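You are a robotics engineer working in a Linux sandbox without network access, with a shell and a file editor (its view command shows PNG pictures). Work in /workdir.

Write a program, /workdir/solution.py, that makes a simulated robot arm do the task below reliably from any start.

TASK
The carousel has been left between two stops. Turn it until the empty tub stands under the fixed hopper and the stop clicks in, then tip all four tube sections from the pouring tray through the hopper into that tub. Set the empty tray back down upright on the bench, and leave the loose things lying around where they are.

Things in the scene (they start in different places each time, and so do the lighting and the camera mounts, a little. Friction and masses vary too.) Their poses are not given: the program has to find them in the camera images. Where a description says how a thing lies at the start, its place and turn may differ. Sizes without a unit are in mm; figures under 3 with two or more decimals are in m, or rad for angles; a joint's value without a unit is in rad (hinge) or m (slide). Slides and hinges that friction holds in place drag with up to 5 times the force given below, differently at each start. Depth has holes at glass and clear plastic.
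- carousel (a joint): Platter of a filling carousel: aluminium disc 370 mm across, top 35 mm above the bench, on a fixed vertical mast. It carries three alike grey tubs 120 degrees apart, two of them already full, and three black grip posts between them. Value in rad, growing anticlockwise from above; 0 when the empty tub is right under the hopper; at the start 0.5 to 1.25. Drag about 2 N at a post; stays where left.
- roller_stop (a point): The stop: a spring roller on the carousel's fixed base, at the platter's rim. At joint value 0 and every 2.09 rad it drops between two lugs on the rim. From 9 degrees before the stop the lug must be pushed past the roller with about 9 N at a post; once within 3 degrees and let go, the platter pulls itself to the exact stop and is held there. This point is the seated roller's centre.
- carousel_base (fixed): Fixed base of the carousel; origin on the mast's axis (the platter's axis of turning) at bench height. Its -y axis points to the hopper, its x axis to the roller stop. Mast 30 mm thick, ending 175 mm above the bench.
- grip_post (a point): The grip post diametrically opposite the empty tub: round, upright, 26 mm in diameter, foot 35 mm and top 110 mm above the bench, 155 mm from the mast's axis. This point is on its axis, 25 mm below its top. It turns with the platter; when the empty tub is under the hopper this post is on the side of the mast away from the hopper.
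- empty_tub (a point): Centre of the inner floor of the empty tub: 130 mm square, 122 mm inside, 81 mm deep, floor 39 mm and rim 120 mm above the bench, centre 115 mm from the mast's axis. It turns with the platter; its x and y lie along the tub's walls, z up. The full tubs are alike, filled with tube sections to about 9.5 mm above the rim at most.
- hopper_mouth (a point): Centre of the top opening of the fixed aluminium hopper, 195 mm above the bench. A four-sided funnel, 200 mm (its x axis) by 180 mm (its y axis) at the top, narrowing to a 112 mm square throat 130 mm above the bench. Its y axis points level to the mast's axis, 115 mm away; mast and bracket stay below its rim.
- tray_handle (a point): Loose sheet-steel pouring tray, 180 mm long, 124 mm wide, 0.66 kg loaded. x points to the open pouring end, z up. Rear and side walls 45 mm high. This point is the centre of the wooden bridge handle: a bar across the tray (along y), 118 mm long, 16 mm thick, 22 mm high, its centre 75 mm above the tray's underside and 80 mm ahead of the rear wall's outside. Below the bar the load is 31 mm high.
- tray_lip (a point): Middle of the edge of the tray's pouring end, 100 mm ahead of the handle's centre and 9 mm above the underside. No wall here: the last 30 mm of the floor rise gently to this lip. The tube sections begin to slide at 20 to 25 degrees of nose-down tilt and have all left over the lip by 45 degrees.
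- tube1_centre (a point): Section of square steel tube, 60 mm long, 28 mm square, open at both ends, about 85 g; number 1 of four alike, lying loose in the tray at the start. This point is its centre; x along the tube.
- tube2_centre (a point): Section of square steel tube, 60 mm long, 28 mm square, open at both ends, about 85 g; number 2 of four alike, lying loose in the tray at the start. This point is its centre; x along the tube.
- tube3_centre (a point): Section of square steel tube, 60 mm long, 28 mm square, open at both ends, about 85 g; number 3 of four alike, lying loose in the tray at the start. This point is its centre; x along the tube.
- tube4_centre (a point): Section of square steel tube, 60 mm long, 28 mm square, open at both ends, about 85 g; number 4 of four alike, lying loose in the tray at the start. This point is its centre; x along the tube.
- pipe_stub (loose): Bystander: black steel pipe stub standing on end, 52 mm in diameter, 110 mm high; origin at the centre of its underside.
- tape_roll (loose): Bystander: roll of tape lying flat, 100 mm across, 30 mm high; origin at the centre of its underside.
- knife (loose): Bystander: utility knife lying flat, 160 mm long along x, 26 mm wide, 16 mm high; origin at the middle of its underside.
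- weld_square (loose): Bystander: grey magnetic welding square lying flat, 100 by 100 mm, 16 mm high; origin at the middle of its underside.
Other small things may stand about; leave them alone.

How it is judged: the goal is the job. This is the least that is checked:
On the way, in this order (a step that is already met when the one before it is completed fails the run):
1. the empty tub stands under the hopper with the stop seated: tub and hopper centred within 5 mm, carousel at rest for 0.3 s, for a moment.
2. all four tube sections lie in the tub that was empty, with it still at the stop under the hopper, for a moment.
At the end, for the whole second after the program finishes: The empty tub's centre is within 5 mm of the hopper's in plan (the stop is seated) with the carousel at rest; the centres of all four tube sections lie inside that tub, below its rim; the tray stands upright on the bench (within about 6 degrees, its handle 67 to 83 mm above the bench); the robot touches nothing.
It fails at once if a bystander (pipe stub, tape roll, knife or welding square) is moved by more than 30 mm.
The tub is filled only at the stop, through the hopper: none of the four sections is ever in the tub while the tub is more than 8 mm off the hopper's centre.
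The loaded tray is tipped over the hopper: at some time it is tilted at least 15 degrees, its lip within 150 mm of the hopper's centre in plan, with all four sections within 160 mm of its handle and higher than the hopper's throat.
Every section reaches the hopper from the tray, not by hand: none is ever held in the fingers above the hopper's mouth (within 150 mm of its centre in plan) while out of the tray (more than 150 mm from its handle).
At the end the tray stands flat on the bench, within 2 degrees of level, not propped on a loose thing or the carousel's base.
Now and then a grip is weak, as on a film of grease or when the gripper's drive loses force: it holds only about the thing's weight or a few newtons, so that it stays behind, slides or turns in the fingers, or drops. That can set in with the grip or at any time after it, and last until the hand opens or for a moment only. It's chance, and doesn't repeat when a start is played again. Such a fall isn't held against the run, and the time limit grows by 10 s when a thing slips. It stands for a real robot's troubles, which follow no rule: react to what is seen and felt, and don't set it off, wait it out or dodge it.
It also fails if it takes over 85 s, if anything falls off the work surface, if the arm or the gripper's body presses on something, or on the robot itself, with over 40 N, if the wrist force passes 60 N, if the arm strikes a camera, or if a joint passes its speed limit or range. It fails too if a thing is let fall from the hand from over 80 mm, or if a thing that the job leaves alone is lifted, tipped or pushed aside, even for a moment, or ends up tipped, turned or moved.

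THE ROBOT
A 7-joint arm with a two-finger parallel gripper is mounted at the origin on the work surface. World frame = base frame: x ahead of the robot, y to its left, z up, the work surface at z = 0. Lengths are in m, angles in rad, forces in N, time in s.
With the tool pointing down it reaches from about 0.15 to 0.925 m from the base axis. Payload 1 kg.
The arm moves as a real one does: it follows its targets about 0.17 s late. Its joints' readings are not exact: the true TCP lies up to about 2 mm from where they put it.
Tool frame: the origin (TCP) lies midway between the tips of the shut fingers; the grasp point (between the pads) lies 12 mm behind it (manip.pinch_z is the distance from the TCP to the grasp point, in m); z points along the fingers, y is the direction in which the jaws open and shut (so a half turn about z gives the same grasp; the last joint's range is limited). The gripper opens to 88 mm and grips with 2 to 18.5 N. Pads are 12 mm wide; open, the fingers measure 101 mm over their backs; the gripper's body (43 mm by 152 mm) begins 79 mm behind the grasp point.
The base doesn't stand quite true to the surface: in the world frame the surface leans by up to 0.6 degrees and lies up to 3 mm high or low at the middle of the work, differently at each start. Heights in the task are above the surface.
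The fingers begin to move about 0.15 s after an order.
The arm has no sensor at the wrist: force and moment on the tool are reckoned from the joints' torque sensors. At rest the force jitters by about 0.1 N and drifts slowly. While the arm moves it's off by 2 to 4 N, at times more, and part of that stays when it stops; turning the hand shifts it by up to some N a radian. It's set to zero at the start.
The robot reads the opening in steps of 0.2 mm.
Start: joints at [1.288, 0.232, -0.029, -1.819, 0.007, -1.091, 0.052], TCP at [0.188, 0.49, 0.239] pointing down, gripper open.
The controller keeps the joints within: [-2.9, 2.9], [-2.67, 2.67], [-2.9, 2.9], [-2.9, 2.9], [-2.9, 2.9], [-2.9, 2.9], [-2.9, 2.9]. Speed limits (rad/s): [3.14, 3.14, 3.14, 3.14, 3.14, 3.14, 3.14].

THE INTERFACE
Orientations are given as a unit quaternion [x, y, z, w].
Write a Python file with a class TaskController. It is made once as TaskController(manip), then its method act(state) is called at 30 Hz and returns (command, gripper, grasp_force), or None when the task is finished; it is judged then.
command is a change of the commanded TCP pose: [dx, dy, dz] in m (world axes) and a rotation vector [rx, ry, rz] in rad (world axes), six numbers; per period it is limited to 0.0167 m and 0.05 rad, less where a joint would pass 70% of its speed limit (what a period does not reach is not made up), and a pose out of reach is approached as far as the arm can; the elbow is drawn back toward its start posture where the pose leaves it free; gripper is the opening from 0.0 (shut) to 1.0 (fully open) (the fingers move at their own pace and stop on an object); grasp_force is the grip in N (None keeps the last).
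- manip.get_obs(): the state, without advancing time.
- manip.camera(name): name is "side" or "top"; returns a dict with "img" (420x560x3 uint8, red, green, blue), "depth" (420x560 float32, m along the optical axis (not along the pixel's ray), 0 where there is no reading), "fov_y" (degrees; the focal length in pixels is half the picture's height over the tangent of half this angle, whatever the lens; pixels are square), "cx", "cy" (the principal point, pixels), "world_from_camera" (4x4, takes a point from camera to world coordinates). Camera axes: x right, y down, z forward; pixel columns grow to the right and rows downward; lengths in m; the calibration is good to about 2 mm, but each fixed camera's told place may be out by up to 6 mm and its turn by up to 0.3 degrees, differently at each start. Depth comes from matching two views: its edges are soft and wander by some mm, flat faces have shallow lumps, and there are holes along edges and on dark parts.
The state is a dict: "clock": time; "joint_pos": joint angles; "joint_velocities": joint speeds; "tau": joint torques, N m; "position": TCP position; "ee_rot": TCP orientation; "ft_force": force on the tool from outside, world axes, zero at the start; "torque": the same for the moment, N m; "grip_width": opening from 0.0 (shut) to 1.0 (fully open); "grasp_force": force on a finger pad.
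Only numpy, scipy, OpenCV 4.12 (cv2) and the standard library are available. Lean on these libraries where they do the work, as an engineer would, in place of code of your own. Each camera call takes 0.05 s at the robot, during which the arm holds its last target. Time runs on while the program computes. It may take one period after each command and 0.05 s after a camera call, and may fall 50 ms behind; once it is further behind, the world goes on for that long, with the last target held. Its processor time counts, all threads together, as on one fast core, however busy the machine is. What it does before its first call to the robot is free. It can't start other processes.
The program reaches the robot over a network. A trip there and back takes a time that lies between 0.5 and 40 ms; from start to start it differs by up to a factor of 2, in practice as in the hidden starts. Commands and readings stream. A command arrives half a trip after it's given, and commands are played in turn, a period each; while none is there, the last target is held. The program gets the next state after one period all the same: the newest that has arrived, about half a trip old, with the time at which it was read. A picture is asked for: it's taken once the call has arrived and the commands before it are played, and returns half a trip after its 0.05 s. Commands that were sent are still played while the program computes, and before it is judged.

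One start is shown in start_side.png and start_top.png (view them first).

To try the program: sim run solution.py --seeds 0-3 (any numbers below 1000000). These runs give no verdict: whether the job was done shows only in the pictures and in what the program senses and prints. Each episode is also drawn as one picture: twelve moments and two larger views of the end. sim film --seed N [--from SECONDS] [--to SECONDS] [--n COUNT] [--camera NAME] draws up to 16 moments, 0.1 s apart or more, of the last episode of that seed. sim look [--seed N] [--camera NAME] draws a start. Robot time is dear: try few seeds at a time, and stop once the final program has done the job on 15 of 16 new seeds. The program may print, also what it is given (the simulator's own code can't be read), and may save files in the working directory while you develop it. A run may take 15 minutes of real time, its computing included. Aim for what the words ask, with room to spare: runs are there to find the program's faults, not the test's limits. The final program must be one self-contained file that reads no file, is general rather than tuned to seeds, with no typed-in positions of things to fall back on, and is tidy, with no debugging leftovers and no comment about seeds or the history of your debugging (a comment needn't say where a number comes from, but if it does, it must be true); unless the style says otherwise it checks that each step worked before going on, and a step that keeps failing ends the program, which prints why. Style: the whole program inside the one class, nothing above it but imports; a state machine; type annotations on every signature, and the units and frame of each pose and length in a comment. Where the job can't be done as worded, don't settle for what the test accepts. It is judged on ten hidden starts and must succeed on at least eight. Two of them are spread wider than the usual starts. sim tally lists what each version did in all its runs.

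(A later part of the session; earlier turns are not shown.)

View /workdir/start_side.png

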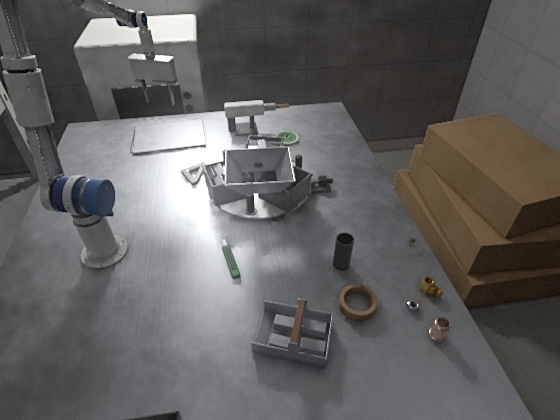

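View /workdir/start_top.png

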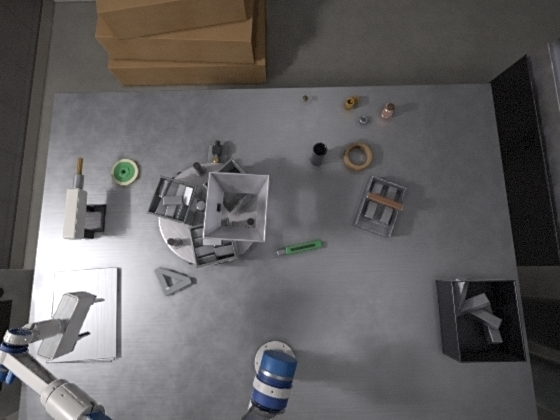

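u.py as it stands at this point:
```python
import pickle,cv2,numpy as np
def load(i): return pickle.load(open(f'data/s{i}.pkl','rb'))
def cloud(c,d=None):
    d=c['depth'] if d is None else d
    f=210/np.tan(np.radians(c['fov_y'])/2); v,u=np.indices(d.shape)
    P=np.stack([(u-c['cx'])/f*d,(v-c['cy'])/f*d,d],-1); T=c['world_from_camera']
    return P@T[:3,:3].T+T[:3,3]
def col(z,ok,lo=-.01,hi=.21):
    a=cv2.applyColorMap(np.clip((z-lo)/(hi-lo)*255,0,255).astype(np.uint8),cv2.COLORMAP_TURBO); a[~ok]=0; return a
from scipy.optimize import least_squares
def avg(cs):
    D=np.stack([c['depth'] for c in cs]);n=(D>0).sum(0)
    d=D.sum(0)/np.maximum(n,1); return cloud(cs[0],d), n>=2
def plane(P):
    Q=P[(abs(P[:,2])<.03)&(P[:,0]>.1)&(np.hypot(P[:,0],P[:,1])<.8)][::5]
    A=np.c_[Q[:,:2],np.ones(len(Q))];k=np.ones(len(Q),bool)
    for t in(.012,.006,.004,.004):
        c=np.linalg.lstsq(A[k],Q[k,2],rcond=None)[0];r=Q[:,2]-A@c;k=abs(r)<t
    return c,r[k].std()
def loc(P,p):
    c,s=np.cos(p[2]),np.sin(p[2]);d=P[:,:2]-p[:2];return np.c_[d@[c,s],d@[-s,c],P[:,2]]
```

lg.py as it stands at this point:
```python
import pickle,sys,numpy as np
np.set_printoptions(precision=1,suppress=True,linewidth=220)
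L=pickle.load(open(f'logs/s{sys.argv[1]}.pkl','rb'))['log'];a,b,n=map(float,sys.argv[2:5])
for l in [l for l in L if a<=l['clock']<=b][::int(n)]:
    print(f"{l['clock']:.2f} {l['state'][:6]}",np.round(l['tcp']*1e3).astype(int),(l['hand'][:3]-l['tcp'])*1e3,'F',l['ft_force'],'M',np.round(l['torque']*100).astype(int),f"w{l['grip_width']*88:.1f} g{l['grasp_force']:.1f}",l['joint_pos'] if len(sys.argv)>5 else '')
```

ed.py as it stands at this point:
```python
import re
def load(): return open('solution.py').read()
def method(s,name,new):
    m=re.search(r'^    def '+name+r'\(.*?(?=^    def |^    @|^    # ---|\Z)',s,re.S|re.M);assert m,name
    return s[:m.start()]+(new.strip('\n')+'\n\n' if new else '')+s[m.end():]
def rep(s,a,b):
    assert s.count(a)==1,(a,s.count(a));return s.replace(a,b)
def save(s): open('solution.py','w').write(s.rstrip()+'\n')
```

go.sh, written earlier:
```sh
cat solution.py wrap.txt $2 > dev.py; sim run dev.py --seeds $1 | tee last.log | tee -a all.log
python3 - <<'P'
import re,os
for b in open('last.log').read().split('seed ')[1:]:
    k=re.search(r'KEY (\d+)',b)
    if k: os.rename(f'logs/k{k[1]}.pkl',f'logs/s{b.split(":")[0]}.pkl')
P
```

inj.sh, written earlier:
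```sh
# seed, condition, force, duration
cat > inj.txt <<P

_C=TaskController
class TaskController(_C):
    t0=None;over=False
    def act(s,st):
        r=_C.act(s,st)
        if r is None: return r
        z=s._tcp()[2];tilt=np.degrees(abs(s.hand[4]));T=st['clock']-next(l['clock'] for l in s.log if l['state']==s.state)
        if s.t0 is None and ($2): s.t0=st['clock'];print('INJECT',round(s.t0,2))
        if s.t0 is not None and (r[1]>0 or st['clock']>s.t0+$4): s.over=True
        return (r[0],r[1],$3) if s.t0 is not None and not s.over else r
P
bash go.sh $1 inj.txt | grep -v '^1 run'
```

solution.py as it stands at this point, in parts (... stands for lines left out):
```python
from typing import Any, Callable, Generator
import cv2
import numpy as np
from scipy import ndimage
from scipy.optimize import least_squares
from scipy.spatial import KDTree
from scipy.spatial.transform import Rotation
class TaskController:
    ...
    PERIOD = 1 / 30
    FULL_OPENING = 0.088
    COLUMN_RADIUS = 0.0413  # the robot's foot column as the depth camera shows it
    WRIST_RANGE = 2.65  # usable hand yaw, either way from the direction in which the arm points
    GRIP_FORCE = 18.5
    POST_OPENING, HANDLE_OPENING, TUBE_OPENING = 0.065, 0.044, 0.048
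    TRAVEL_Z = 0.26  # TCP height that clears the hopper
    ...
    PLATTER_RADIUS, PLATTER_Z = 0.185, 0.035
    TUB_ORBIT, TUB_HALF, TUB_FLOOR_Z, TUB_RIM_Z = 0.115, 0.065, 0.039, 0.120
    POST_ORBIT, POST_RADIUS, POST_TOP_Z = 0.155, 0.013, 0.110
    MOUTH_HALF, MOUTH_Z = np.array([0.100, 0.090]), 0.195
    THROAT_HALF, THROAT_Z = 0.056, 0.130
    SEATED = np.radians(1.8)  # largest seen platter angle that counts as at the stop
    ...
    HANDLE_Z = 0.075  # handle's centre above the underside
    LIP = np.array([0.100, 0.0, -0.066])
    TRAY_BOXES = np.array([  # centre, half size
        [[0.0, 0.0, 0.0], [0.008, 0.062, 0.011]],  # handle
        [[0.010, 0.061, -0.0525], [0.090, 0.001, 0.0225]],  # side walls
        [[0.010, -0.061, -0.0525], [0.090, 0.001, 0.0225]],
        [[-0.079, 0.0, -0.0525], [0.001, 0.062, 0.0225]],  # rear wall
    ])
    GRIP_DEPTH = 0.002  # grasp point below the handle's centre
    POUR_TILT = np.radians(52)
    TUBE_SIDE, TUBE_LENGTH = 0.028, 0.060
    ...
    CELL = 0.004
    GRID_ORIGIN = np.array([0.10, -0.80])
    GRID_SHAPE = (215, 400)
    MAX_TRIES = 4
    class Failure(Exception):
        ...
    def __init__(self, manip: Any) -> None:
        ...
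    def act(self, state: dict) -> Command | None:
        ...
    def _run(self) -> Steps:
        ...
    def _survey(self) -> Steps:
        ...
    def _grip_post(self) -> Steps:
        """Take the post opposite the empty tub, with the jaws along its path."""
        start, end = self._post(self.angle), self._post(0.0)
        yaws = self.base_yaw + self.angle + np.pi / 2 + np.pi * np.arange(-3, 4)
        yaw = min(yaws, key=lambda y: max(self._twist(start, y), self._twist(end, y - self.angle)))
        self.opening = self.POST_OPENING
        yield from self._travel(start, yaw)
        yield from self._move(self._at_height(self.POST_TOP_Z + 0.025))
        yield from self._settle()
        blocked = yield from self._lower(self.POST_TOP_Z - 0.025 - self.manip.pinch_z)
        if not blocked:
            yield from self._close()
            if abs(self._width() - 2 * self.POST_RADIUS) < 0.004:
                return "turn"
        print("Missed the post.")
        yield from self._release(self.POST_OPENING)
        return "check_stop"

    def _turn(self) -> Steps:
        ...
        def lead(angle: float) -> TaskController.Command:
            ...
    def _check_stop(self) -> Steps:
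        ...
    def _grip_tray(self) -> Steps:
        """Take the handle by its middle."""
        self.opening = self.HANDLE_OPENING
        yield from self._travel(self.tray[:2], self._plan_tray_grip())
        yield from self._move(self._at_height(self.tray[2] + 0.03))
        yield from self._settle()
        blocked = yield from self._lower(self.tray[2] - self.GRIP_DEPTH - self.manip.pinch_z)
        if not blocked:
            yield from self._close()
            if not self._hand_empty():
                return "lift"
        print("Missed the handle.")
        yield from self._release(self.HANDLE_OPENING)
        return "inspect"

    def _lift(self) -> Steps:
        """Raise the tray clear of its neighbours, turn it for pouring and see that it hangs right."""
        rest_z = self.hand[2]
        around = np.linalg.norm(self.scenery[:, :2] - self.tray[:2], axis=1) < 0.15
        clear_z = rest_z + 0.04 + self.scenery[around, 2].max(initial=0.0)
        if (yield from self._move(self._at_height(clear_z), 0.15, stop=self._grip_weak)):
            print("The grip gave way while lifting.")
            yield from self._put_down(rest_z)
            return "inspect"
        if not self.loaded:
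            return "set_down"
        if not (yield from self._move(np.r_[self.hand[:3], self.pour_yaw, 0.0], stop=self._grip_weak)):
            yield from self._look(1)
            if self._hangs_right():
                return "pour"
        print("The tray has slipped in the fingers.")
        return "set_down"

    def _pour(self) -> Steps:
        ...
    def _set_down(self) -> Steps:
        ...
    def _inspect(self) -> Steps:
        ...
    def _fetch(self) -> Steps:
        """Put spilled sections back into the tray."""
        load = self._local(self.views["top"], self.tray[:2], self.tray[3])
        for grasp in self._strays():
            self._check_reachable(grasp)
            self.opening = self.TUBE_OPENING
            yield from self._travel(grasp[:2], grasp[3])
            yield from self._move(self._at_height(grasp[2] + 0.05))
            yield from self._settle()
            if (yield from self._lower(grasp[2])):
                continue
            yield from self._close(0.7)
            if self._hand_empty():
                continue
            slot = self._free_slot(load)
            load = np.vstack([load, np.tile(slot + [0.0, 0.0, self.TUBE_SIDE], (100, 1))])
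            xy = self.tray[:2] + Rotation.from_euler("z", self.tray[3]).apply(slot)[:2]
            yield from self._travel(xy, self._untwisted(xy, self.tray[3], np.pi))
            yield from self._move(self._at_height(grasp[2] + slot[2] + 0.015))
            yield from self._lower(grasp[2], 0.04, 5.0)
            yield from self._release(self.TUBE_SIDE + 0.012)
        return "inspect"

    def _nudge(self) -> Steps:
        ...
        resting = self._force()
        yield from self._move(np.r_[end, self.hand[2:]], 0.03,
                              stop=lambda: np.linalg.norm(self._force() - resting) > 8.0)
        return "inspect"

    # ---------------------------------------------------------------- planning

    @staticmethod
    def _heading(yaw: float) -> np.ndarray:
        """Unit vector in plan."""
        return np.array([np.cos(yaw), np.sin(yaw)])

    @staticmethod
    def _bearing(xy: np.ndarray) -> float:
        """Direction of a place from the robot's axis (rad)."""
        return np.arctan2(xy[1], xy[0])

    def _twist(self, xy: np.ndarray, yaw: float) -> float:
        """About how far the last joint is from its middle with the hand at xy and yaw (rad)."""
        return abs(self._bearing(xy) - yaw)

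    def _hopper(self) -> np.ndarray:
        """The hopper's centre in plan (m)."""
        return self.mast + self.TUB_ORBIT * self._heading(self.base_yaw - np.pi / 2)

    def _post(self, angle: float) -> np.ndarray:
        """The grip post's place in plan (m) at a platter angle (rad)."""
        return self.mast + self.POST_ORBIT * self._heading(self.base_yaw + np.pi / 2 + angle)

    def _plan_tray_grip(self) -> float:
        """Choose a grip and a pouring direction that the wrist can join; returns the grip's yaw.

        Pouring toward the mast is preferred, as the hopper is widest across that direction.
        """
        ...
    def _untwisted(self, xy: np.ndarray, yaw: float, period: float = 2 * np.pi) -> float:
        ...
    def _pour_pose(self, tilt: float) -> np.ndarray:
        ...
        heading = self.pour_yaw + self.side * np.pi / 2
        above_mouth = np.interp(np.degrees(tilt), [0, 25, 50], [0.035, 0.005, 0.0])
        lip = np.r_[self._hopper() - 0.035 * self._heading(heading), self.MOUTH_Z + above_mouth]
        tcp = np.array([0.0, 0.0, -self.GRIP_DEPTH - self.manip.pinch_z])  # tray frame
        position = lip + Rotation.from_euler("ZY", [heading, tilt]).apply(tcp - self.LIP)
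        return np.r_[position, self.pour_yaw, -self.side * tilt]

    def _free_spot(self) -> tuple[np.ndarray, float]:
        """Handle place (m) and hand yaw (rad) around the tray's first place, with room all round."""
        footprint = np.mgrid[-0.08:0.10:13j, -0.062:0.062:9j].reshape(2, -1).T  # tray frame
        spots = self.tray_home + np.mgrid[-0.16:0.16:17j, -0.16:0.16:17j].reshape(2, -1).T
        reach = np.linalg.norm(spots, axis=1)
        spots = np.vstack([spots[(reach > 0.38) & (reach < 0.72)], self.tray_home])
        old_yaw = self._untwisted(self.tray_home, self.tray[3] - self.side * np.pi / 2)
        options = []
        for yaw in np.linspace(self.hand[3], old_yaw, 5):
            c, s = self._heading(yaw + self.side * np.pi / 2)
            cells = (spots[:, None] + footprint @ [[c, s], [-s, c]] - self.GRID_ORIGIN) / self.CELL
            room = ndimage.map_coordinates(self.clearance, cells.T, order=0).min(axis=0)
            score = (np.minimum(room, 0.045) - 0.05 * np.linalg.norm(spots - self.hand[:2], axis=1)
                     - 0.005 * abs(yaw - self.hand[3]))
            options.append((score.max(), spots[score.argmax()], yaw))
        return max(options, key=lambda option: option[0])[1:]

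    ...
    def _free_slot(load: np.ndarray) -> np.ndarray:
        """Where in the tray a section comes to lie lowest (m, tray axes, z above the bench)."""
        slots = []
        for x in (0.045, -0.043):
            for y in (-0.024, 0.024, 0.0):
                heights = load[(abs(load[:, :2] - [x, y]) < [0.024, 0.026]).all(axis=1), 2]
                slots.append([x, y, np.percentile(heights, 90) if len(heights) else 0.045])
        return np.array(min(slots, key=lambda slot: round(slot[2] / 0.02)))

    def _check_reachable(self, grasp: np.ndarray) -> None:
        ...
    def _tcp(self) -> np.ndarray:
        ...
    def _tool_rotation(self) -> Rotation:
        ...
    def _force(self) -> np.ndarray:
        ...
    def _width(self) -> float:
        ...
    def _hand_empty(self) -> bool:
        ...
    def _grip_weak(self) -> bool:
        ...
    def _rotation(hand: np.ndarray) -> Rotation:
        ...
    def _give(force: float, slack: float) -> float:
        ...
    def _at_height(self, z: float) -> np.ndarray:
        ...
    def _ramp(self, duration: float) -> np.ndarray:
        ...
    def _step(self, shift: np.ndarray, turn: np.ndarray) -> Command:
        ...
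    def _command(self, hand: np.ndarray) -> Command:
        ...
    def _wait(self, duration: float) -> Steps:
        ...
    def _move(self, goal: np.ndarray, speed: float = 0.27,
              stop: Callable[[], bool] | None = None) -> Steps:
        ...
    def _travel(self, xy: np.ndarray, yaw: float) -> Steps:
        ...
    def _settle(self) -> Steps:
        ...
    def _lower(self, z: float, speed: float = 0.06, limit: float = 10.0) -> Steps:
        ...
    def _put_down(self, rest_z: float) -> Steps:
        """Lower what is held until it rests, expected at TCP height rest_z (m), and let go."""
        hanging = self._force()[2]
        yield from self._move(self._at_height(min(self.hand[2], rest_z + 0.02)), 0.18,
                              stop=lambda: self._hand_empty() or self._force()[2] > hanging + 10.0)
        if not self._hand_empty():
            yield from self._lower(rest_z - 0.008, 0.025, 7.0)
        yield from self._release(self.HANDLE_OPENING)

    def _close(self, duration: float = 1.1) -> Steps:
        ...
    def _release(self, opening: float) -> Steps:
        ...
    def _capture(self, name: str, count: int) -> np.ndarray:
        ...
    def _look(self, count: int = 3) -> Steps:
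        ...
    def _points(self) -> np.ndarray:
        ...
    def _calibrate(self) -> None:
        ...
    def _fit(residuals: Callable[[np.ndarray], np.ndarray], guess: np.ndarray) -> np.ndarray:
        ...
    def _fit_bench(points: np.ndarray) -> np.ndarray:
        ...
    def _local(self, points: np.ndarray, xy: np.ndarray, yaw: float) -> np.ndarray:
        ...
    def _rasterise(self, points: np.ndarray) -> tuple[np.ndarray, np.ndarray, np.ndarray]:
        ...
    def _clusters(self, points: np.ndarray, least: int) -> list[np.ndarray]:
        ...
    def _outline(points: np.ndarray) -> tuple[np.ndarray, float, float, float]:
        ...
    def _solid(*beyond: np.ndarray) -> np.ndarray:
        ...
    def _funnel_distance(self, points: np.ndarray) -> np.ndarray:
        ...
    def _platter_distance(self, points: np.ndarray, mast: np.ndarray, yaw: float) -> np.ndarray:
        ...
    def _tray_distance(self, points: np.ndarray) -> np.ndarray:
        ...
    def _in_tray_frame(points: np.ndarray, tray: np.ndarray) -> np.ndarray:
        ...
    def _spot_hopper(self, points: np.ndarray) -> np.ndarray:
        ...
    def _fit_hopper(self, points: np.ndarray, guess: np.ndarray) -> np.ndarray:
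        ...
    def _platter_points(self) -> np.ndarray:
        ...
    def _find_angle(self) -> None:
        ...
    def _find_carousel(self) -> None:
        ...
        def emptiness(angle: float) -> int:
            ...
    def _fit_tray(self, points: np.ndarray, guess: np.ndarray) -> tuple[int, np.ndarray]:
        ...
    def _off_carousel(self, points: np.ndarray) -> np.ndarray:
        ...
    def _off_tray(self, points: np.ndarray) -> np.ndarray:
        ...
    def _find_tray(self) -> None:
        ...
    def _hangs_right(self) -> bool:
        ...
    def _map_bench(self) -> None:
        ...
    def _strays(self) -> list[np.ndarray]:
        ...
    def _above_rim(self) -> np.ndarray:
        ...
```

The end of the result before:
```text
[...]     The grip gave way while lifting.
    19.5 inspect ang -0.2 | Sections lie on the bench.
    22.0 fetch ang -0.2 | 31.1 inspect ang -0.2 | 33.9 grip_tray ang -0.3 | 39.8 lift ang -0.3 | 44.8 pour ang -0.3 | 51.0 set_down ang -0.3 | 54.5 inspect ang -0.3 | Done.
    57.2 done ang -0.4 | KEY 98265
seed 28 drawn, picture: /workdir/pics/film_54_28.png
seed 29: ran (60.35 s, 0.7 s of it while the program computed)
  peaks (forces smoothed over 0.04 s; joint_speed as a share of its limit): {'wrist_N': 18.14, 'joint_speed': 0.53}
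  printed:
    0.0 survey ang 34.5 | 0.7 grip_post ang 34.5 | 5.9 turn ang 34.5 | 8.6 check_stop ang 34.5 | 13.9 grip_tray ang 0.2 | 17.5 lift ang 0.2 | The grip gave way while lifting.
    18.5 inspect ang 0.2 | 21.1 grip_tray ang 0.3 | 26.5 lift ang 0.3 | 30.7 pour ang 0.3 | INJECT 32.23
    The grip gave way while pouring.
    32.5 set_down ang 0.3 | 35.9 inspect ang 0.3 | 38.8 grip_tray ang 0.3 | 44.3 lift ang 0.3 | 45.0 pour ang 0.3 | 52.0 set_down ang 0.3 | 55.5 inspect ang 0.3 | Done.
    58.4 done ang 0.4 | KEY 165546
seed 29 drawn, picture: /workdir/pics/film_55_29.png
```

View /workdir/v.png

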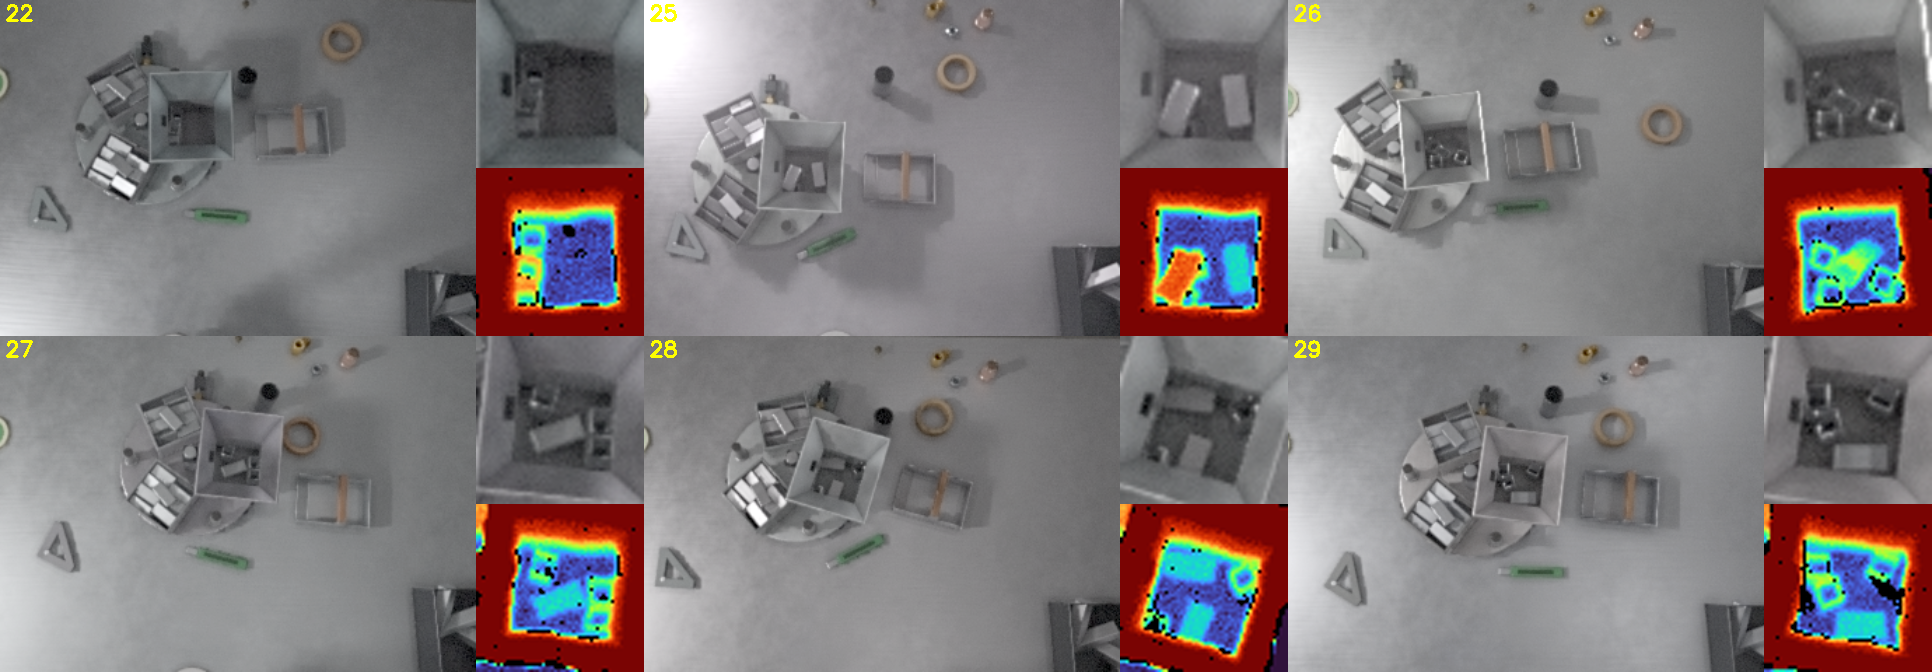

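```bash
cd /workdir; python3 - <<'E'
from u import *
L=pickle.load(open('logs/s25.pkl','rb'))['log'];t=max(L,key=lambda l:np.linalg.norm(l['ft_force']))['clock']
import os;os.system(f'python3 lg.py 25 {t-.8} {t+.9} 3;python3 lg.py 29 17 18.3 3')
tl=[]
for i in (22,25):
    D=pickle.load(open(f'logs/s{i}.pkl','rb'));sh=[x for x in D['shots'] if x[1]=='inspect']
    tl.append(np.hstack([cv2.resize((255*(sh[k][3]['img'][y:y+240,x:x+240,::-1]/255)**.7).astype(np.uint8),None,fx=2,fy=2,interpolation=cv2.INTER_CUBIC) for k,(y,x) in ((0,(100,200)),(3,(160,180)),(-4,(100,200)),(-1,(160,180)))]))
cv2.imwrite('v.png',np.vstack(tl))
E
```

View /workdir/v.png

```text
32.70 fetch [ 374 -193  106] [ -1.1   0.3 -51.3] F [0.1 0.1 0.8] M [ 2 14 -1] w27.8 g18.4 
32.80 fetch [ 373 -193   78] [ -0.5  -0.1 -32.8] F [0.1 0.1 1.2] M [ 4 15  0] w27.8 g18.4 
32.90 fetch [ 372 -192   57] [  0.2  -0.3 -13.7] F [-0.4  0.2  0.6] M [ 3  9 -1] w27.8 g18.4 
33.00 fetch [ 372 -192   47] [ 0.5 -0.3 -6. ] F [-0.6  1.   0.7] M [-9  5 -6] w27.8 g18.4 
33.10 fetch [ 373 -193   44] [-0.2  0.  -6.8] F [-1.   0.6  0.4] M [-6 -6 -2] w27.8 g18.4 
33.20 fetch [ 373 -193   41] [-0.6  0.2 -9.3] F [-1.1  0.9  1. ] M [-9 -4 -4] w27.8 g18.4 
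33.30 fetch [ 373 -193   37] [ -0.5   0.1 -11.1] F [-0.8  0.6  0.7] M [-5  0 -3] w27.8 g18.4 
33.40 fetch [ 373 -193   31] [-0.2  0.   0. ] F [-4.3  4.3 26.8] M [65 35  4] w27.8 g34.1 
33.50 fetch [ 373 -193   31] [-0.5  0.2  0.6] F [-11.1   9.2  48.2] M [151 127  11] w27.8 g48.6 
33.60 fetch [ 374 -193   31] [-0.9  0.4  0. ] F [-5.3  4.1 21.1] M [64 65  4] w27.8 g31.6 
33.70 fetch [ 373 -193   31] [-0.8  0.4 -0.1] F [-2.6  2.4 17. ] M [34 22  2] w27.8 g28.0 
33.80 fetch [ 373 -193   31] [-0.8  0.3 -0.1] F [-1.7  1.7 13.8] M [24 16  0] w27.8 g25.9 
33.90 fetch [ 372 -193   31] [ 0.3  0.1 -0.2] F [-5.9  2.9 17.7] M [45 77  2] w30.9 g8.0 
34.00 inspec [ 372 -193   31] [0.8 0.3 2.5] F [-4.7  2.8 16.4] M [34 65  1] w38.7 g7.4 
34.10 inspec [ 372 -193   32] [ 1.   0.3 16.1] F [-3.3  1.7 11.7] M [18 44 -1] w39.8 g5.1 
34.20 inspec [ 370 -192   35] [ 2.3 -0.8 36.9] F [-0.3  0.6  0.6] M [-4  5 -2] w40.0 g0.0 
34.30 inspec [ 370 -192   48] [ 2.4 -1.2 54.9] F [-1.2  0.4  1.1] M [-1 -5 -2] w40.0 g0.0 
17.02 grip_t [ 456 -311   60] [ 0.1 -0.2  0.6] F [-4.1 -3.1 -1.8] M [ -6 -33 -23] w15.8 g18.5 
17.12 grip_t [ 456 -311   60] [ 0.3 -0.3  0.6] F [-4.  -3.1 -2.1] M [ -5 -30 -20] w15.8 g18.5 
17.22 grip_t [ 456 -311   60] [ 0.4 -0.4  0.6] F [-4.  -3.1 -2.5] M [ -2 -29 -20] w15.8 g18.5 
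17.32 grip_t [ 456 -311   60] [ 0.4 -0.4  0.6] F [-4.  -3.1 -2.7] M [ -4 -28 -20] w15.8 g18.5 
17.42 grip_t [ 456 -311   60] [ 0.5 -0.5  0.6] F [-4.  -3.1 -3. ] M [ -3 -27 -19] w15.8 g18.5 
17.52 lift [ 456 -311   60] [ 0.5 -0.5  0.9] F [-4.2 -3.  -3.2] M [ -1 -27 -20] w15.8 g18.5 
17.62 lift [ 456 -311   60] [ 0.5 -0.5  4.8] F [-4.3 -3.  -3.9] M [  0 -25 -20] w15.8 g18.5 
17.72 lift [ 456 -311   60] [ 0.9 -0.9 12.6] F [-4.8 -2.4 -5.3] M [  6 -22 -23] w15.8 g18.5 
17.82 lift [ 454 -310   64] [ 1.9 -1.5 21.3] F [-4.8 -3.7 -6.3] M [ 18 -29 -13] w15.8 g18.5 
17.92 lift [ 454 -310   73] [ 2.1 -1.5 29. ] F [-5.4 -2.6 -5.5] M [ 14 -21 -21] w15.8 g18.5 
18.02 lift [ 455 -311   86] [ 1.3 -1.  35.1] F [-5.  -2.3 -6.3] M [ 18 -23 -22] w15.1 g18.4 
18.12 lift [ 457 -312  105] [-0.8  0.9 16.7] F [-6.5 -3.5 -0.6] M [ 22 -35 -28] w1.9 g0.0 
18.22 lift [ 458 -313  118] [-2.   1.6  2.9] F [-6.2 -2.9 -1.1] M [ 27 -38 -30] w0.7 g0.0
```

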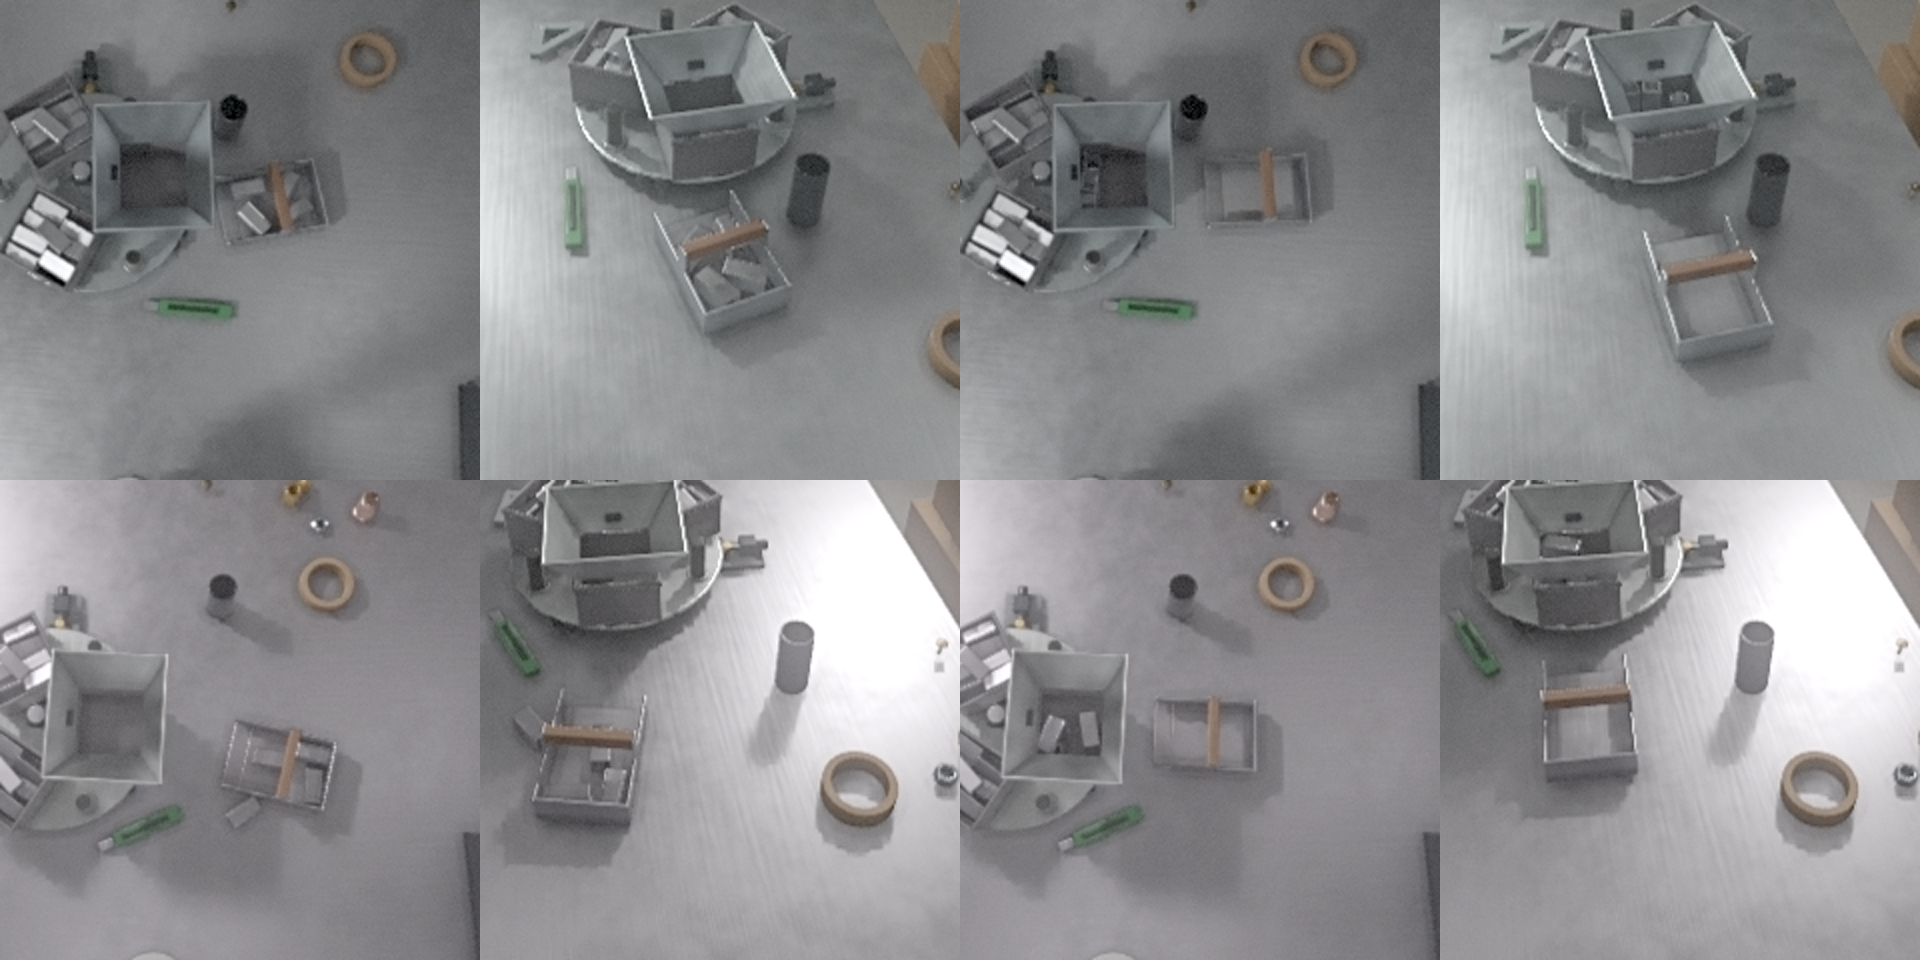

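```bash
cd /workdir; cat > e6.py <<'E'
from ed import *
s=load()
s=method(s,'_lower','''
    def _lower(self, z: float, speed: float = 0.035, limit: float = 8.0) -> Steps:
        """Creep down (m/s) to TCP height z (m); True if something pushed back with limit (N) first."""
        unloaded = self._force()[2]
        touched = False
        while self.hand[2] > z and not touched:
            yield self._command(self._at_height(max(z, self.hand[2] - speed * self.PERIOD)))
            touched = self._force()[2] - unloaded > limit
        if touched:
            yield self._command(self._at_height(min(self._tcp()[2] + 0.001, self.hand[2] + 0.012)))
        yield from self._wait(0.25)
        return touched
''')
s=rep(s,"self.POST_TOP_Z + 0.025))","self.POST_TOP_Z + 0.015))")
s=rep(s,"self.tray[2] + 0.03))","self.tray[2] + 0.025))")
s=rep(s,"grasp[2] + 0.05))","grasp[2] + 0.045))")
s=rep(s,"self._lower(grasp[2], 0.04, 5.0)","self._lower(grasp[2] + 0.004, 0.025, 5.0)")
s=rep(s,"rest_z + 0.02)), 0.18","rest_z + 0.025)), 0.18")
s=rep(s,"self._lower(rest_z - 0.008, 0.025, 7.0)","self._lower(rest_z - 0.008, 0.025, 6.0)")
s=rep(s,'''        yield from self._settle()
        yield from self._lower(self.TUB_RIM_Z - 0.006, 0.05, 4.0)''','''        yield from self._move(self._at_height(self.MOUTH_Z + 0.01))
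        yield from self._settle()
        yield from self._lower(self.TUB_RIM_Z - 0.006, 0.025, 4.0)''')
s=rep(s,'''                slots.append([x, y, np.percentile(heights, 90) if len(heights) else 0.045])
        return np.array(min(slots, key=lambda slot: round(slot[2] / 0.02)))''','''                heights = heights if len(heights) else np.array([0.06])
                slots.append((heights.mean(), x, y, np.percentile(heights, 90)))
        return np.array(min(slots)[1:])''')
s=rep(s,"        footprint = np.mgrid[-0.08:0.10:13j, -0.062:0.062:9j].reshape(2, -1).T  # tray frame\n","")
s=rep(s,'''            c, s = self._heading(yaw + self.side * np.pi / 2)
            cells = (spots[:, None] + footprint @ [[c, s], [-s, c]] - self.GRID_ORIGIN) / self.CELL
''','''            covered = spots[:, None] + self._footprint(yaw + self.side * np.pi / 2)[:, :2]
            cells = (covered - self.GRID_ORIGIN) / self.CELL
''')
s=rep(s,'''    def _free_spot(''','''    @staticmethod
    def _footprint(yaw: float) -> np.ndarray:
        """Level offsets (m) from the handle that cover a tray with this heading (rad)."""
        return Rotation.from_euler("z", yaw).apply(
            np.mgrid[-0.08:0.10:13j, -0.062:0.062:9j, 0:1].reshape(3, -1).T)

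    def _clear_of_hopper(self) -> np.ndarray:
        """Plan shift (m) that a standing tray needs before it can rise past the hopper's rim."""
        covered = self.tray[:3] + self._footprint(self.tray[3])
        away = self._heading(self._bearing(self.tray[:2] - self._hopper()))
        shift = np.zeros(2)
        while (abs(self._local(covered, self._hopper() - shift, self.base_yaw)[:, :2])
               < self.MOUTH_HALF + 0.008).all(axis=1).any():
            shift += 0.005 * away
        return shift

    def _free_spot(''')
s=rep(s,'''        if (yield from self._move(self._at_height(clear_z), 0.15, stop=self._grip_weak)):
            print("The grip gave way while lifting.")
            yield from self._put_down(rest_z)
            return "inspect"
''','''        shift = np.r_[self._clear_of_hopper(), 0.0, 0.0, 0.0]
        low, high = self._at_height(rest_z + 0.04), self._at_height(clear_z)
        for goal in [low, low + shift, high + shift] if shift.any() else [high]:
            if (yield from self._move(goal, 0.15, stop=self._grip_weak)):
                print("The grip gave way while lifting.")
                yield from self._put_down(rest_z)
                return "inspect"
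''')
s=rep(s,'''"""Direction of a place from the robot's axis (rad)."""''','''"""Heading (rad) of a plan vector, or of a place as seen from the robot's axis."""''')
save(s)
E
python3 e6.py; cat > inj2.txt <<'E'

_C=TaskController
class TaskController(_C):
    def _above_rim(s):
        if s.tries.get('nudge',0)==0 or s.state=='nudge': return np.tile([.05,.05,.14],(10,1))
        return _C._above_rim(s)
    def _free_spot(s):
        if s.tries['set_down']>1: return _C._free_spot(s)
        for k in s._clusters(s.scenery,50):
            c,l,w,y=s._outline(k)
            if abs(l-.1)<.015 and abs(w-.1)<.015 and c[1]<0: return c+.09*s._heading(s.hand[3]+s.side*np.pi/2),s.hand[3]
    def _put_down(s,z):
        return _C._put_down(s,z+(.012 if s.tries.get('set_down')==1 else 0))
E
bash go.sh 26 inj2.txt; bash inj.sh 25 "s.state=='pour' and T>1.0" 2.0 99; cat solution.py | sed -n 1,330p
```

```text
seed 26: ran (61.64 s, 0.72 s of it while the program computed)
  peaks (forces smoothed over 0.04 s; joint_speed as a share of its limit): {'wrist_N': 15.97, 'joint_speed': 0.57}
  printed:
    0.0 survey ang 63.6 | 0.7 grip_post ang 63.6 | 6.4 turn ang 63.6 | 10.7 check_stop ang 63.6 | 14.6 grip_tray ang 0.5 | 18.6 lift ang 0.5 | 19.8 pour ang 0.5 | 27.3 set_down ang 0.5 | 31.2 inspect ang 0.5 | 34.3 grip_tray ang 0.5 | 40.3 lift ang 0.5 | 40.9 set_down ang 0.5 | 44.1 inspect ang 0.5 | A section stands above the tub's rim.
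    47.1 nudge ang 0.6 | 56.2 inspect ang 0.6 | Done.
    59.6 done ang 0.5 | KEY 926936
seed 26 drawn, picture: /workdir/pics/film_56_26.png
1 run
seed 25: ran (47.53 s, 0.36 s of it while the program computed)
  peaks (forces smoothed over 0.04 s; joint_speed as a share of its limit): {'wrist_N': 23.82, 'joint_speed': 0.54}
  printed:
    0.0 survey ang 28.7 | 0.6 grip_post ang 28.7 | 5.8 turn ang 28.7 | 8.7 check_stop ang 28.7 | 14.5 grip_tray ang -0.2 | 18.6 lift ang -0.2 | 22.2 pour ang -0.2 | INJECT 23.23
    The grip gave way on the way to the hopper.
    23.3 set_down ang -0.2 | 23.8 inspect ang -0.2 | 25.4 grip_tray ang -0.2 | 30.9 lift ang -0.2 | 31.9 pour ang -0.2 | 39.2 set_down ang -0.2 | 42.9 inspect ang -0.2 | Done.
    45.6 done ang 0.0 | KEY 472768
seed 25 drawn, picture: /workdir/pics/film_57_25.png
from typing import Any, Callable, Generator

import cv2
import numpy as np
from scipy import ndimage
from scipy.optimize import least_squares
from scipy.spatial import KDTree
from scipy.spatial.transform import Rotation


class TaskController:
    """Turns the carousel to its stop, pours the tray through the hopper, puts the tray down.

    A state machine: each state is a generator that yields one command a period and returns
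    the name of the next state.

    Units are m, rad, N and s throughout. Frames:
      bench   the world frame levelled onto the work surface, z = height above it. Every
              position, pose and force is in this frame unless its comment names another.
      base    on the mast's axis at bench height, -y toward the hopper.
      hopper  the base frame moved to under the hopper's centre.
      tray    at the handle's centre, x toward the lip, z up.
    A hand pose is [x, y, z, yaw, tilt]: the TCP, the heading of the tool's x axis (not
    wrapped, so that it tracks the last joint), and the turn about that axis from straight down.
    A tray pose is [x, y, z, yaw, pitch, roll] of the tray frame.
    """

    Command = tuple[np.ndarray, float, float]
    Steps = Generator[Command, None, Any]

    # Robot (m, rad, N, s).
    PERIOD = 1 / 30
    FULL_OPENING = 0.088
    COLUMN_RADIUS = 0.0413  # the robot's foot column as the depth camera shows it
    WRIST_RANGE = 2.65  # usable hand yaw, either way from the direction in which the arm points
    GRIP_FORCE = 18.5
    POST_OPENING, HANDLE_OPENING, TUBE_OPENING = 0.065, 0.044, 0.048
    TRAVEL_Z = 0.26  # TCP height that clears the hopper

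    # Carousel (m; heights above the bench, half sizes in the hopper frame).
    PLATTER_RADIUS, PLATTER_Z = 0.185, 0.035
    TUB_ORBIT, TUB_HALF, TUB_FLOOR_Z, TUB_RIM_Z = 0.115, 0.065, 0.039, 0.120
    POST_ORBIT, POST_RADIUS, POST_TOP_Z = 0.155, 0.013, 0.110
    MOUTH_HALF, MOUTH_Z = np.array([0.100, 0.090]), 0.195
    THROAT_HALF, THROAT_Z = 0.056, 0.130
    SEATED = np.radians(1.8)  # largest seen platter angle that counts as at the stop

    # Tray (m, tray frame).
    HANDLE_Z = 0.075  # handle's centre above the underside
    LIP = np.array([0.100, 0.0, -0.066])
    TRAY_BOXES = np.array([  # centre, half size
        [[0.0, 0.0, 0.0], [0.008, 0.062, 0.011]],  # handle
        [[0.010, 0.061, -0.0525], [0.090, 0.001, 0.0225]],  # side walls
        [[0.010, -0.061, -0.0525], [0.090, 0.001, 0.0225]],
        [[-0.079, 0.0, -0.0525], [0.001, 0.062, 0.0225]],  # rear wall
    ])
    GRIP_DEPTH = 0.002  # grasp point below the handle's centre
    POUR_TILT = np.radians(52)
    TUBE_SIDE, TUBE_LENGTH = 0.028, 0.060

    # Plan grid of the bench (m).
    CELL = 0.004
    GRID_ORIGIN = np.array([0.10, -0.80])
    GRID_SHAPE = (215, 400)

    MAX_TRIES = 4

    class Failure(Exception):
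        """The job can't go on; the message says why."""

    def __init__(self, manip: Any) -> None:
        self.manip = manip
        self.obs: dict = {}
        self.level = Rotation.identity()  # world from bench
        self.origin = np.zeros(3)  # bench frame's origin (m, world frame)
        self.camera_fix: dict[str, tuple[Rotation, np.ndarray]] = {}  # bench from told world
        self.hand = np.zeros(5)  # commanded hand pose
        self.opening = self.FULL_OPENING  # commanded (m)
        self.mast = np.zeros(2)  # mast's axis (m)
        self.base_yaw = 0.0  # heading of the base frame (rad)
        self.angle = 0.0  # platter's angle from the stop (rad)
        self.tray = np.zeros(6)  # tray pose where it was last seen standing
        self.tray_home = np.zeros(2)  # where the handle stood at first (m)
        self.loaded = True  # whether sections were seen in the tray
        self.views: dict[str, np.ndarray] = {}  # each camera's last points (m)
        self.scenery = np.zeros((0, 3))  # points on all that stood about at first but the tray (m)
        self.clearance = np.zeros(self.GRID_SHAPE)  # plan distance to the nearest thing (m)
        self.side = 1  # tray yaw = hand yaw + side * pi / 2
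        self.pour_yaw = 0.0  # hand yaw for pouring (rad)
        self.tries: dict[str, int] = {}
        self.state = "survey"
        self.machine = self._run()

    def act(self, state: dict) -> Command | None:
        self.obs = state
        return next(self.machine, None)

    # ------------------------------------------------------------------ states

    def _run(self) -> Steps:
        states = {
            "survey": self._survey,
            "grip_post": self._grip_post,
            "turn": self._turn,
            "check_stop": self._check_stop,
            "grip_tray": self._grip_tray,
            "lift": self._lift,
            "pour": self._pour,
            "set_down": self._set_down,
            "inspect": self._inspect,
            "fetch": self._fetch,
            "nudge": self._nudge,
        }
        try:
            while self.state != "done":
                self.tries[self.state] = self.tries.get(self.state, 0) + 1
                if self.state != "inspect" and self.tries[self.state] > self.MAX_TRIES:
                    raise self.Failure(f"no success in {self.MAX_TRIES} tries")
                self.state = yield from states[self.state]()
            print("Done.")
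        except self.Failure as reason:
            print(f"Stopped in '{self.state}': {reason}.")

    def _survey(self) -> Steps:
        """Calibrate the cameras and find the carousel and the tray."""
        self._calibrate()
        self._find_carousel()
        self._find_tray()
        self._map_bench()
        self.tray_home = self.tray[:2].copy()
        x_axis = self._tool_rotation().apply([1, 0, 0])
        self.hand = np.r_[self._tcp(), np.arctan2(x_axis[1], x_axis[0]), 0.0]
        yield from self._wait(self.PERIOD)
        return "grip_post"

    def _grip_post(self) -> Steps:
        """Take the post opposite the empty tub, with the jaws along its path."""
        start, end = self._post(self.angle), self._post(0.0)
        yaws = self.base_yaw + self.angle + np.pi / 2 + np.pi * np.arange(-3, 4)
        yaw = min(yaws, key=lambda y: max(self._twist(start, y), self._twist(end, y - self.angle)))
        self.opening = self.POST_OPENING
        yield from self._travel(start, yaw)
        yield from self._move(self._at_height(self.POST_TOP_Z + 0.015))
        yield from self._settle()
        blocked = yield from self._lower(self.POST_TOP_Z - 0.025 - self.manip.pinch_z)
        if not blocked:
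            yield from self._close()
            if abs(self._width() - 2 * self.POST_RADIUS) < 0.004:
                return "turn"
        print("Missed the post.")
        yield from self._release(self.POST_OPENING)
        return "check_stop"

    def _turn(self) -> Steps:
        """Lead the post along its circle, then creep on until the roller is felt to seat."""
        start, gripped_at = self.hand.copy(), self._tcp()[:2]
        offset = start[:2] - self._post(self.angle)  # hand's target from the seen post (m)

        def lead(angle: float) -> TaskController.Command:
            outward = self._heading(self.base_yaw + np.pi / 2 + angle)
            offset[:] += outward * self._give(self._force()[:2] @ outward, 5.0)
            yaw = start[3] + angle - self.angle
            return self._command(np.r_[self._post(angle) + offset, start[2], yaw, 0.0])

        for s in self._ramp(0.6 + abs(self.angle) / 0.45):
            yield lead(self.angle * (1 - s))

        # The arm gives under the drag, so the platter lags the target by a few degrees.
        sense = np.sign(self.angle)
        onward = sense * self._heading(self.base_yaw)
        goal = gripped_at + self._post(0.0) - self._post(self.angle)
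        easiest = np.inf
        for extra in np.radians(np.arange(0.0, 6.0, 0.08)):
            resistance = -self._force()[:2] @ onward
            easiest = min(easiest, resistance)
            beyond = (self._tcp()[:2] - goal) @ onward / self.POST_ORBIT
            if beyond > np.radians(0.8) or (beyond > -np.radians(2) and resistance > easiest + 4.0):
                break
            yield lead(-sense * extra)
        yield from self._move(np.r_[self._tcp()[:2], self.hand[2:]])
        yield from self._release(self.POST_OPENING)
        return "check_stop"

    def _check_stop(self) -> Steps:
        """Look whether the stop is seated, from above the tray where the arm hides little."""
        yield from self._travel(self.tray[:2], self._plan_tray_grip())
        yield from self._look()
        self._find_angle()
        if abs(self.angle) < self.SEATED:
            return "grip_tray" if self.loaded else "inspect"
        print(f"The platter is {np.degrees(self.angle):.1f} degrees off the stop.")
        return "grip_post"

    def _grip_tray(self) -> Steps:
        """Take the handle by its middle."""
        self.opening = self.HANDLE_OPENING
        yield from self._travel(self.tray[:2], self._plan_tray_grip())
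        yield from self._move(self._at_height(self.tray[2] + 0.025))
        yield from self._settle()
        blocked = yield from self._lower(self.tray[2] - self.GRIP_DEPTH - self.manip.pinch_z)
        if not blocked:
            yield from self._close()
            if not self._hand_empty():
                return "lift"
        print("Missed the handle.")
        yield from self._release(self.HANDLE_OPENING)
        return "inspect"

    def _lift(self) -> Steps:
        """Raise the tray clear of its neighbours, turn it for pouring and see that it hangs right."""
        rest_z = self.hand[2]
        around = np.linalg.norm(self.scenery[:, :2] - self.tray[:2], axis=1) < 0.15
        clear_z = rest_z + 0.04 + self.scenery[around, 2].max(initial=0.0)
        shift = np.r_[self._clear_of_hopper(), 0.0, 0.0, 0.0]
        low, high = self._at_height(rest_z + 0.04), self._at_height(clear_z)
        for goal in [low, low + shift, high + shift] if shift.any() else [high]:
            if (yield from self._move(goal, 0.15, stop=self._grip_weak)):
                print("The grip gave way while lifting.")
                yield from self._put_down(rest_z)
                return "inspect"
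        if not self.loaded:
            return "set_down"
        if not (yield from self._move(np.r_[self.hand[:3], self.pour_yaw, 0.0], stop=self._grip_weak)):
            yield from self._look(1)
            if self._hangs_right():
                return "pour"
        print("The tray has slipped in the fingers.")
        return "set_down"

    def _pour(self) -> Steps:
        """Bring the lip over the hopper and tip the tray about it; break off if the grip gives."""
        level = self._pour_pose(0.0)
        for goal in (self._at_height(level[2]), level):
            if (yield from self._move(goal, 0.18, stop=self._grip_weak)):
                print("The grip gave way on the way to the hopper.")
                return "set_down"
        for s in np.r_[self._ramp(3.2), np.ones(15)]:
            if self._grip_weak():
                print("The grip gave way while pouring.")
                break
            yield self._command(self._pour_pose(s * self.POUR_TILT))
        tilt = abs(self.hand[4])
        for s in self._ramp(0.2 + tilt / 0.8):
            yield self._command(self._pour_pose((1 - s) * tilt))
        return "set_down"

    def _set_down(self) -> Steps:
        """Stand the tray on the nearest free part of the bench."""
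        spot, yaw = self._free_spot()
        rest_z = self.HANDLE_Z - self.GRIP_DEPTH - self.manip.pinch_z
        passed = KDTree(np.linspace(self.hand[:2], spot, 20)).query(self.scenery[:, :2])[0] < 0.135
        z = max(self.hand[2], rest_z + 0.02 + self.scenery[passed, 2].max(initial=0.0))
        for goal in (self._at_height(z), np.r_[spot, z, yaw, 0.0]):
            yield from self._move(goal, 0.2, stop=self._hand_empty)
        yield from self._put_down(rest_z)
        return "inspect"

    def _inspect(self) -> Steps:
        """Swing the arm out of the view and see what is left to do."""
        tray_bearing = self._bearing(self.tray_home)
        bearing = tray_bearing + 0.9 * np.sign(tray_bearing - self._bearing(self.mast))
        yaw = np.clip(self.hand[3], bearing - 2.0, bearing + 2.0)
        yield from self._travel(0.35 * self._heading(bearing), yaw)
        yield from self._look()
        self._find_angle()
        self._find_tray()
        if abs(self.angle) >= self.SEATED:
            print("The platter has left the stop.")
            return "grip_post"
        if self._strays():
            print("Sections lie on the bench.")
            return "fetch"
        flat = self.tray[2] < self.HANDLE_Z + 0.003 and np.hypot(*self.tray[4:]) < np.radians(3)
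        if self.loaded or not flat:
            return "grip_tray"
        if len(self._above_rim()) >= 6:
            print("A section stands above the tub's rim.")
            return "nudge"
        return "done"

    def _fetch(self) -> Steps:
        """Put spilled sections back into the tray."""
        load = self._local(self.views["top"], self.tray[:2], self.tray[3])
        for grasp in self._strays():
            self._check_reachable(grasp)
            self.opening = self.TUBE_OPENING
            yield from self._travel(grasp[:2], grasp[3])
            yield from self._move(self._at_height(grasp[2] + 0.045))
            yield from self._settle()
            if (yield from self._lower(grasp[2])):
                continue
            yield from self._close(0.7)
            if self._hand_empty():
                continue
            slot = self._free_slot(load)
            load = np.vstack([load, np.tile(slot + [0.0, 0.0, self.TUBE_SIDE], (100, 1))])
            xy = self.tray[:2] + Rotation.from_euler("z", self.tray[3]).apply(slot)[:2]
            yield from self._travel(xy, self._untwisted(xy, self.tray[3], np.pi))
            yield from self._move(self._at_height(grasp[2] + slot[2] + 0.015))
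            yield from self._lower(grasp[2] + 0.004, 0.025, 5.0)
            yield from self._release(self.TUBE_SIDE + 0.012)
        return "inspect"

    def _nudge(self) -> Steps:
        """Topple a section that stands too high: touch its top and draw it to the middle."""
        top = np.median(self._above_rim(), axis=0)  # hopper frame
        start = np.clip(top * [1, 1, 0], -0.042, 0.042)
        end = start * (1 - 0.035 / max(np.linalg.norm(start), 1e-6))
        start, end = self._hopper() + Rotation.from_euler("z", self.base_yaw).apply([start, end])[:, :2]
        self.opening = 0.0
        yield from self._travel(start, self._untwisted(start, self.base_yaw + np.pi / 2, np.pi))
        yield from self._move(self._at_height(self.MOUTH_Z + 0.01))
        yield from self._settle()
        yield from self._lower(self.TUB_RIM_Z - 0.006, 0.025, 4.0)
        resting = self._force()
        yield from self._move(np.r_[end, self.hand[2:]], 0.03,
                              stop=lambda: np.linalg.norm(self._force() - resting) > 8.0)
        return "inspect"

    # ---------------------------------------------------------------- planning

    @staticmethod
    def _heading(yaw: float) -> np.ndarray:
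        """Unit vector in plan."""
        return np.array([np.cos(yaw), np.sin(yaw)])

    @staticmethod
    def _bearing(xy: np.ndarray) -> float:
        """Heading (rad) of a plan vector, or of a place as seen from the robot's axis."""
        return np.arctan2(xy[1], xy[0])
```

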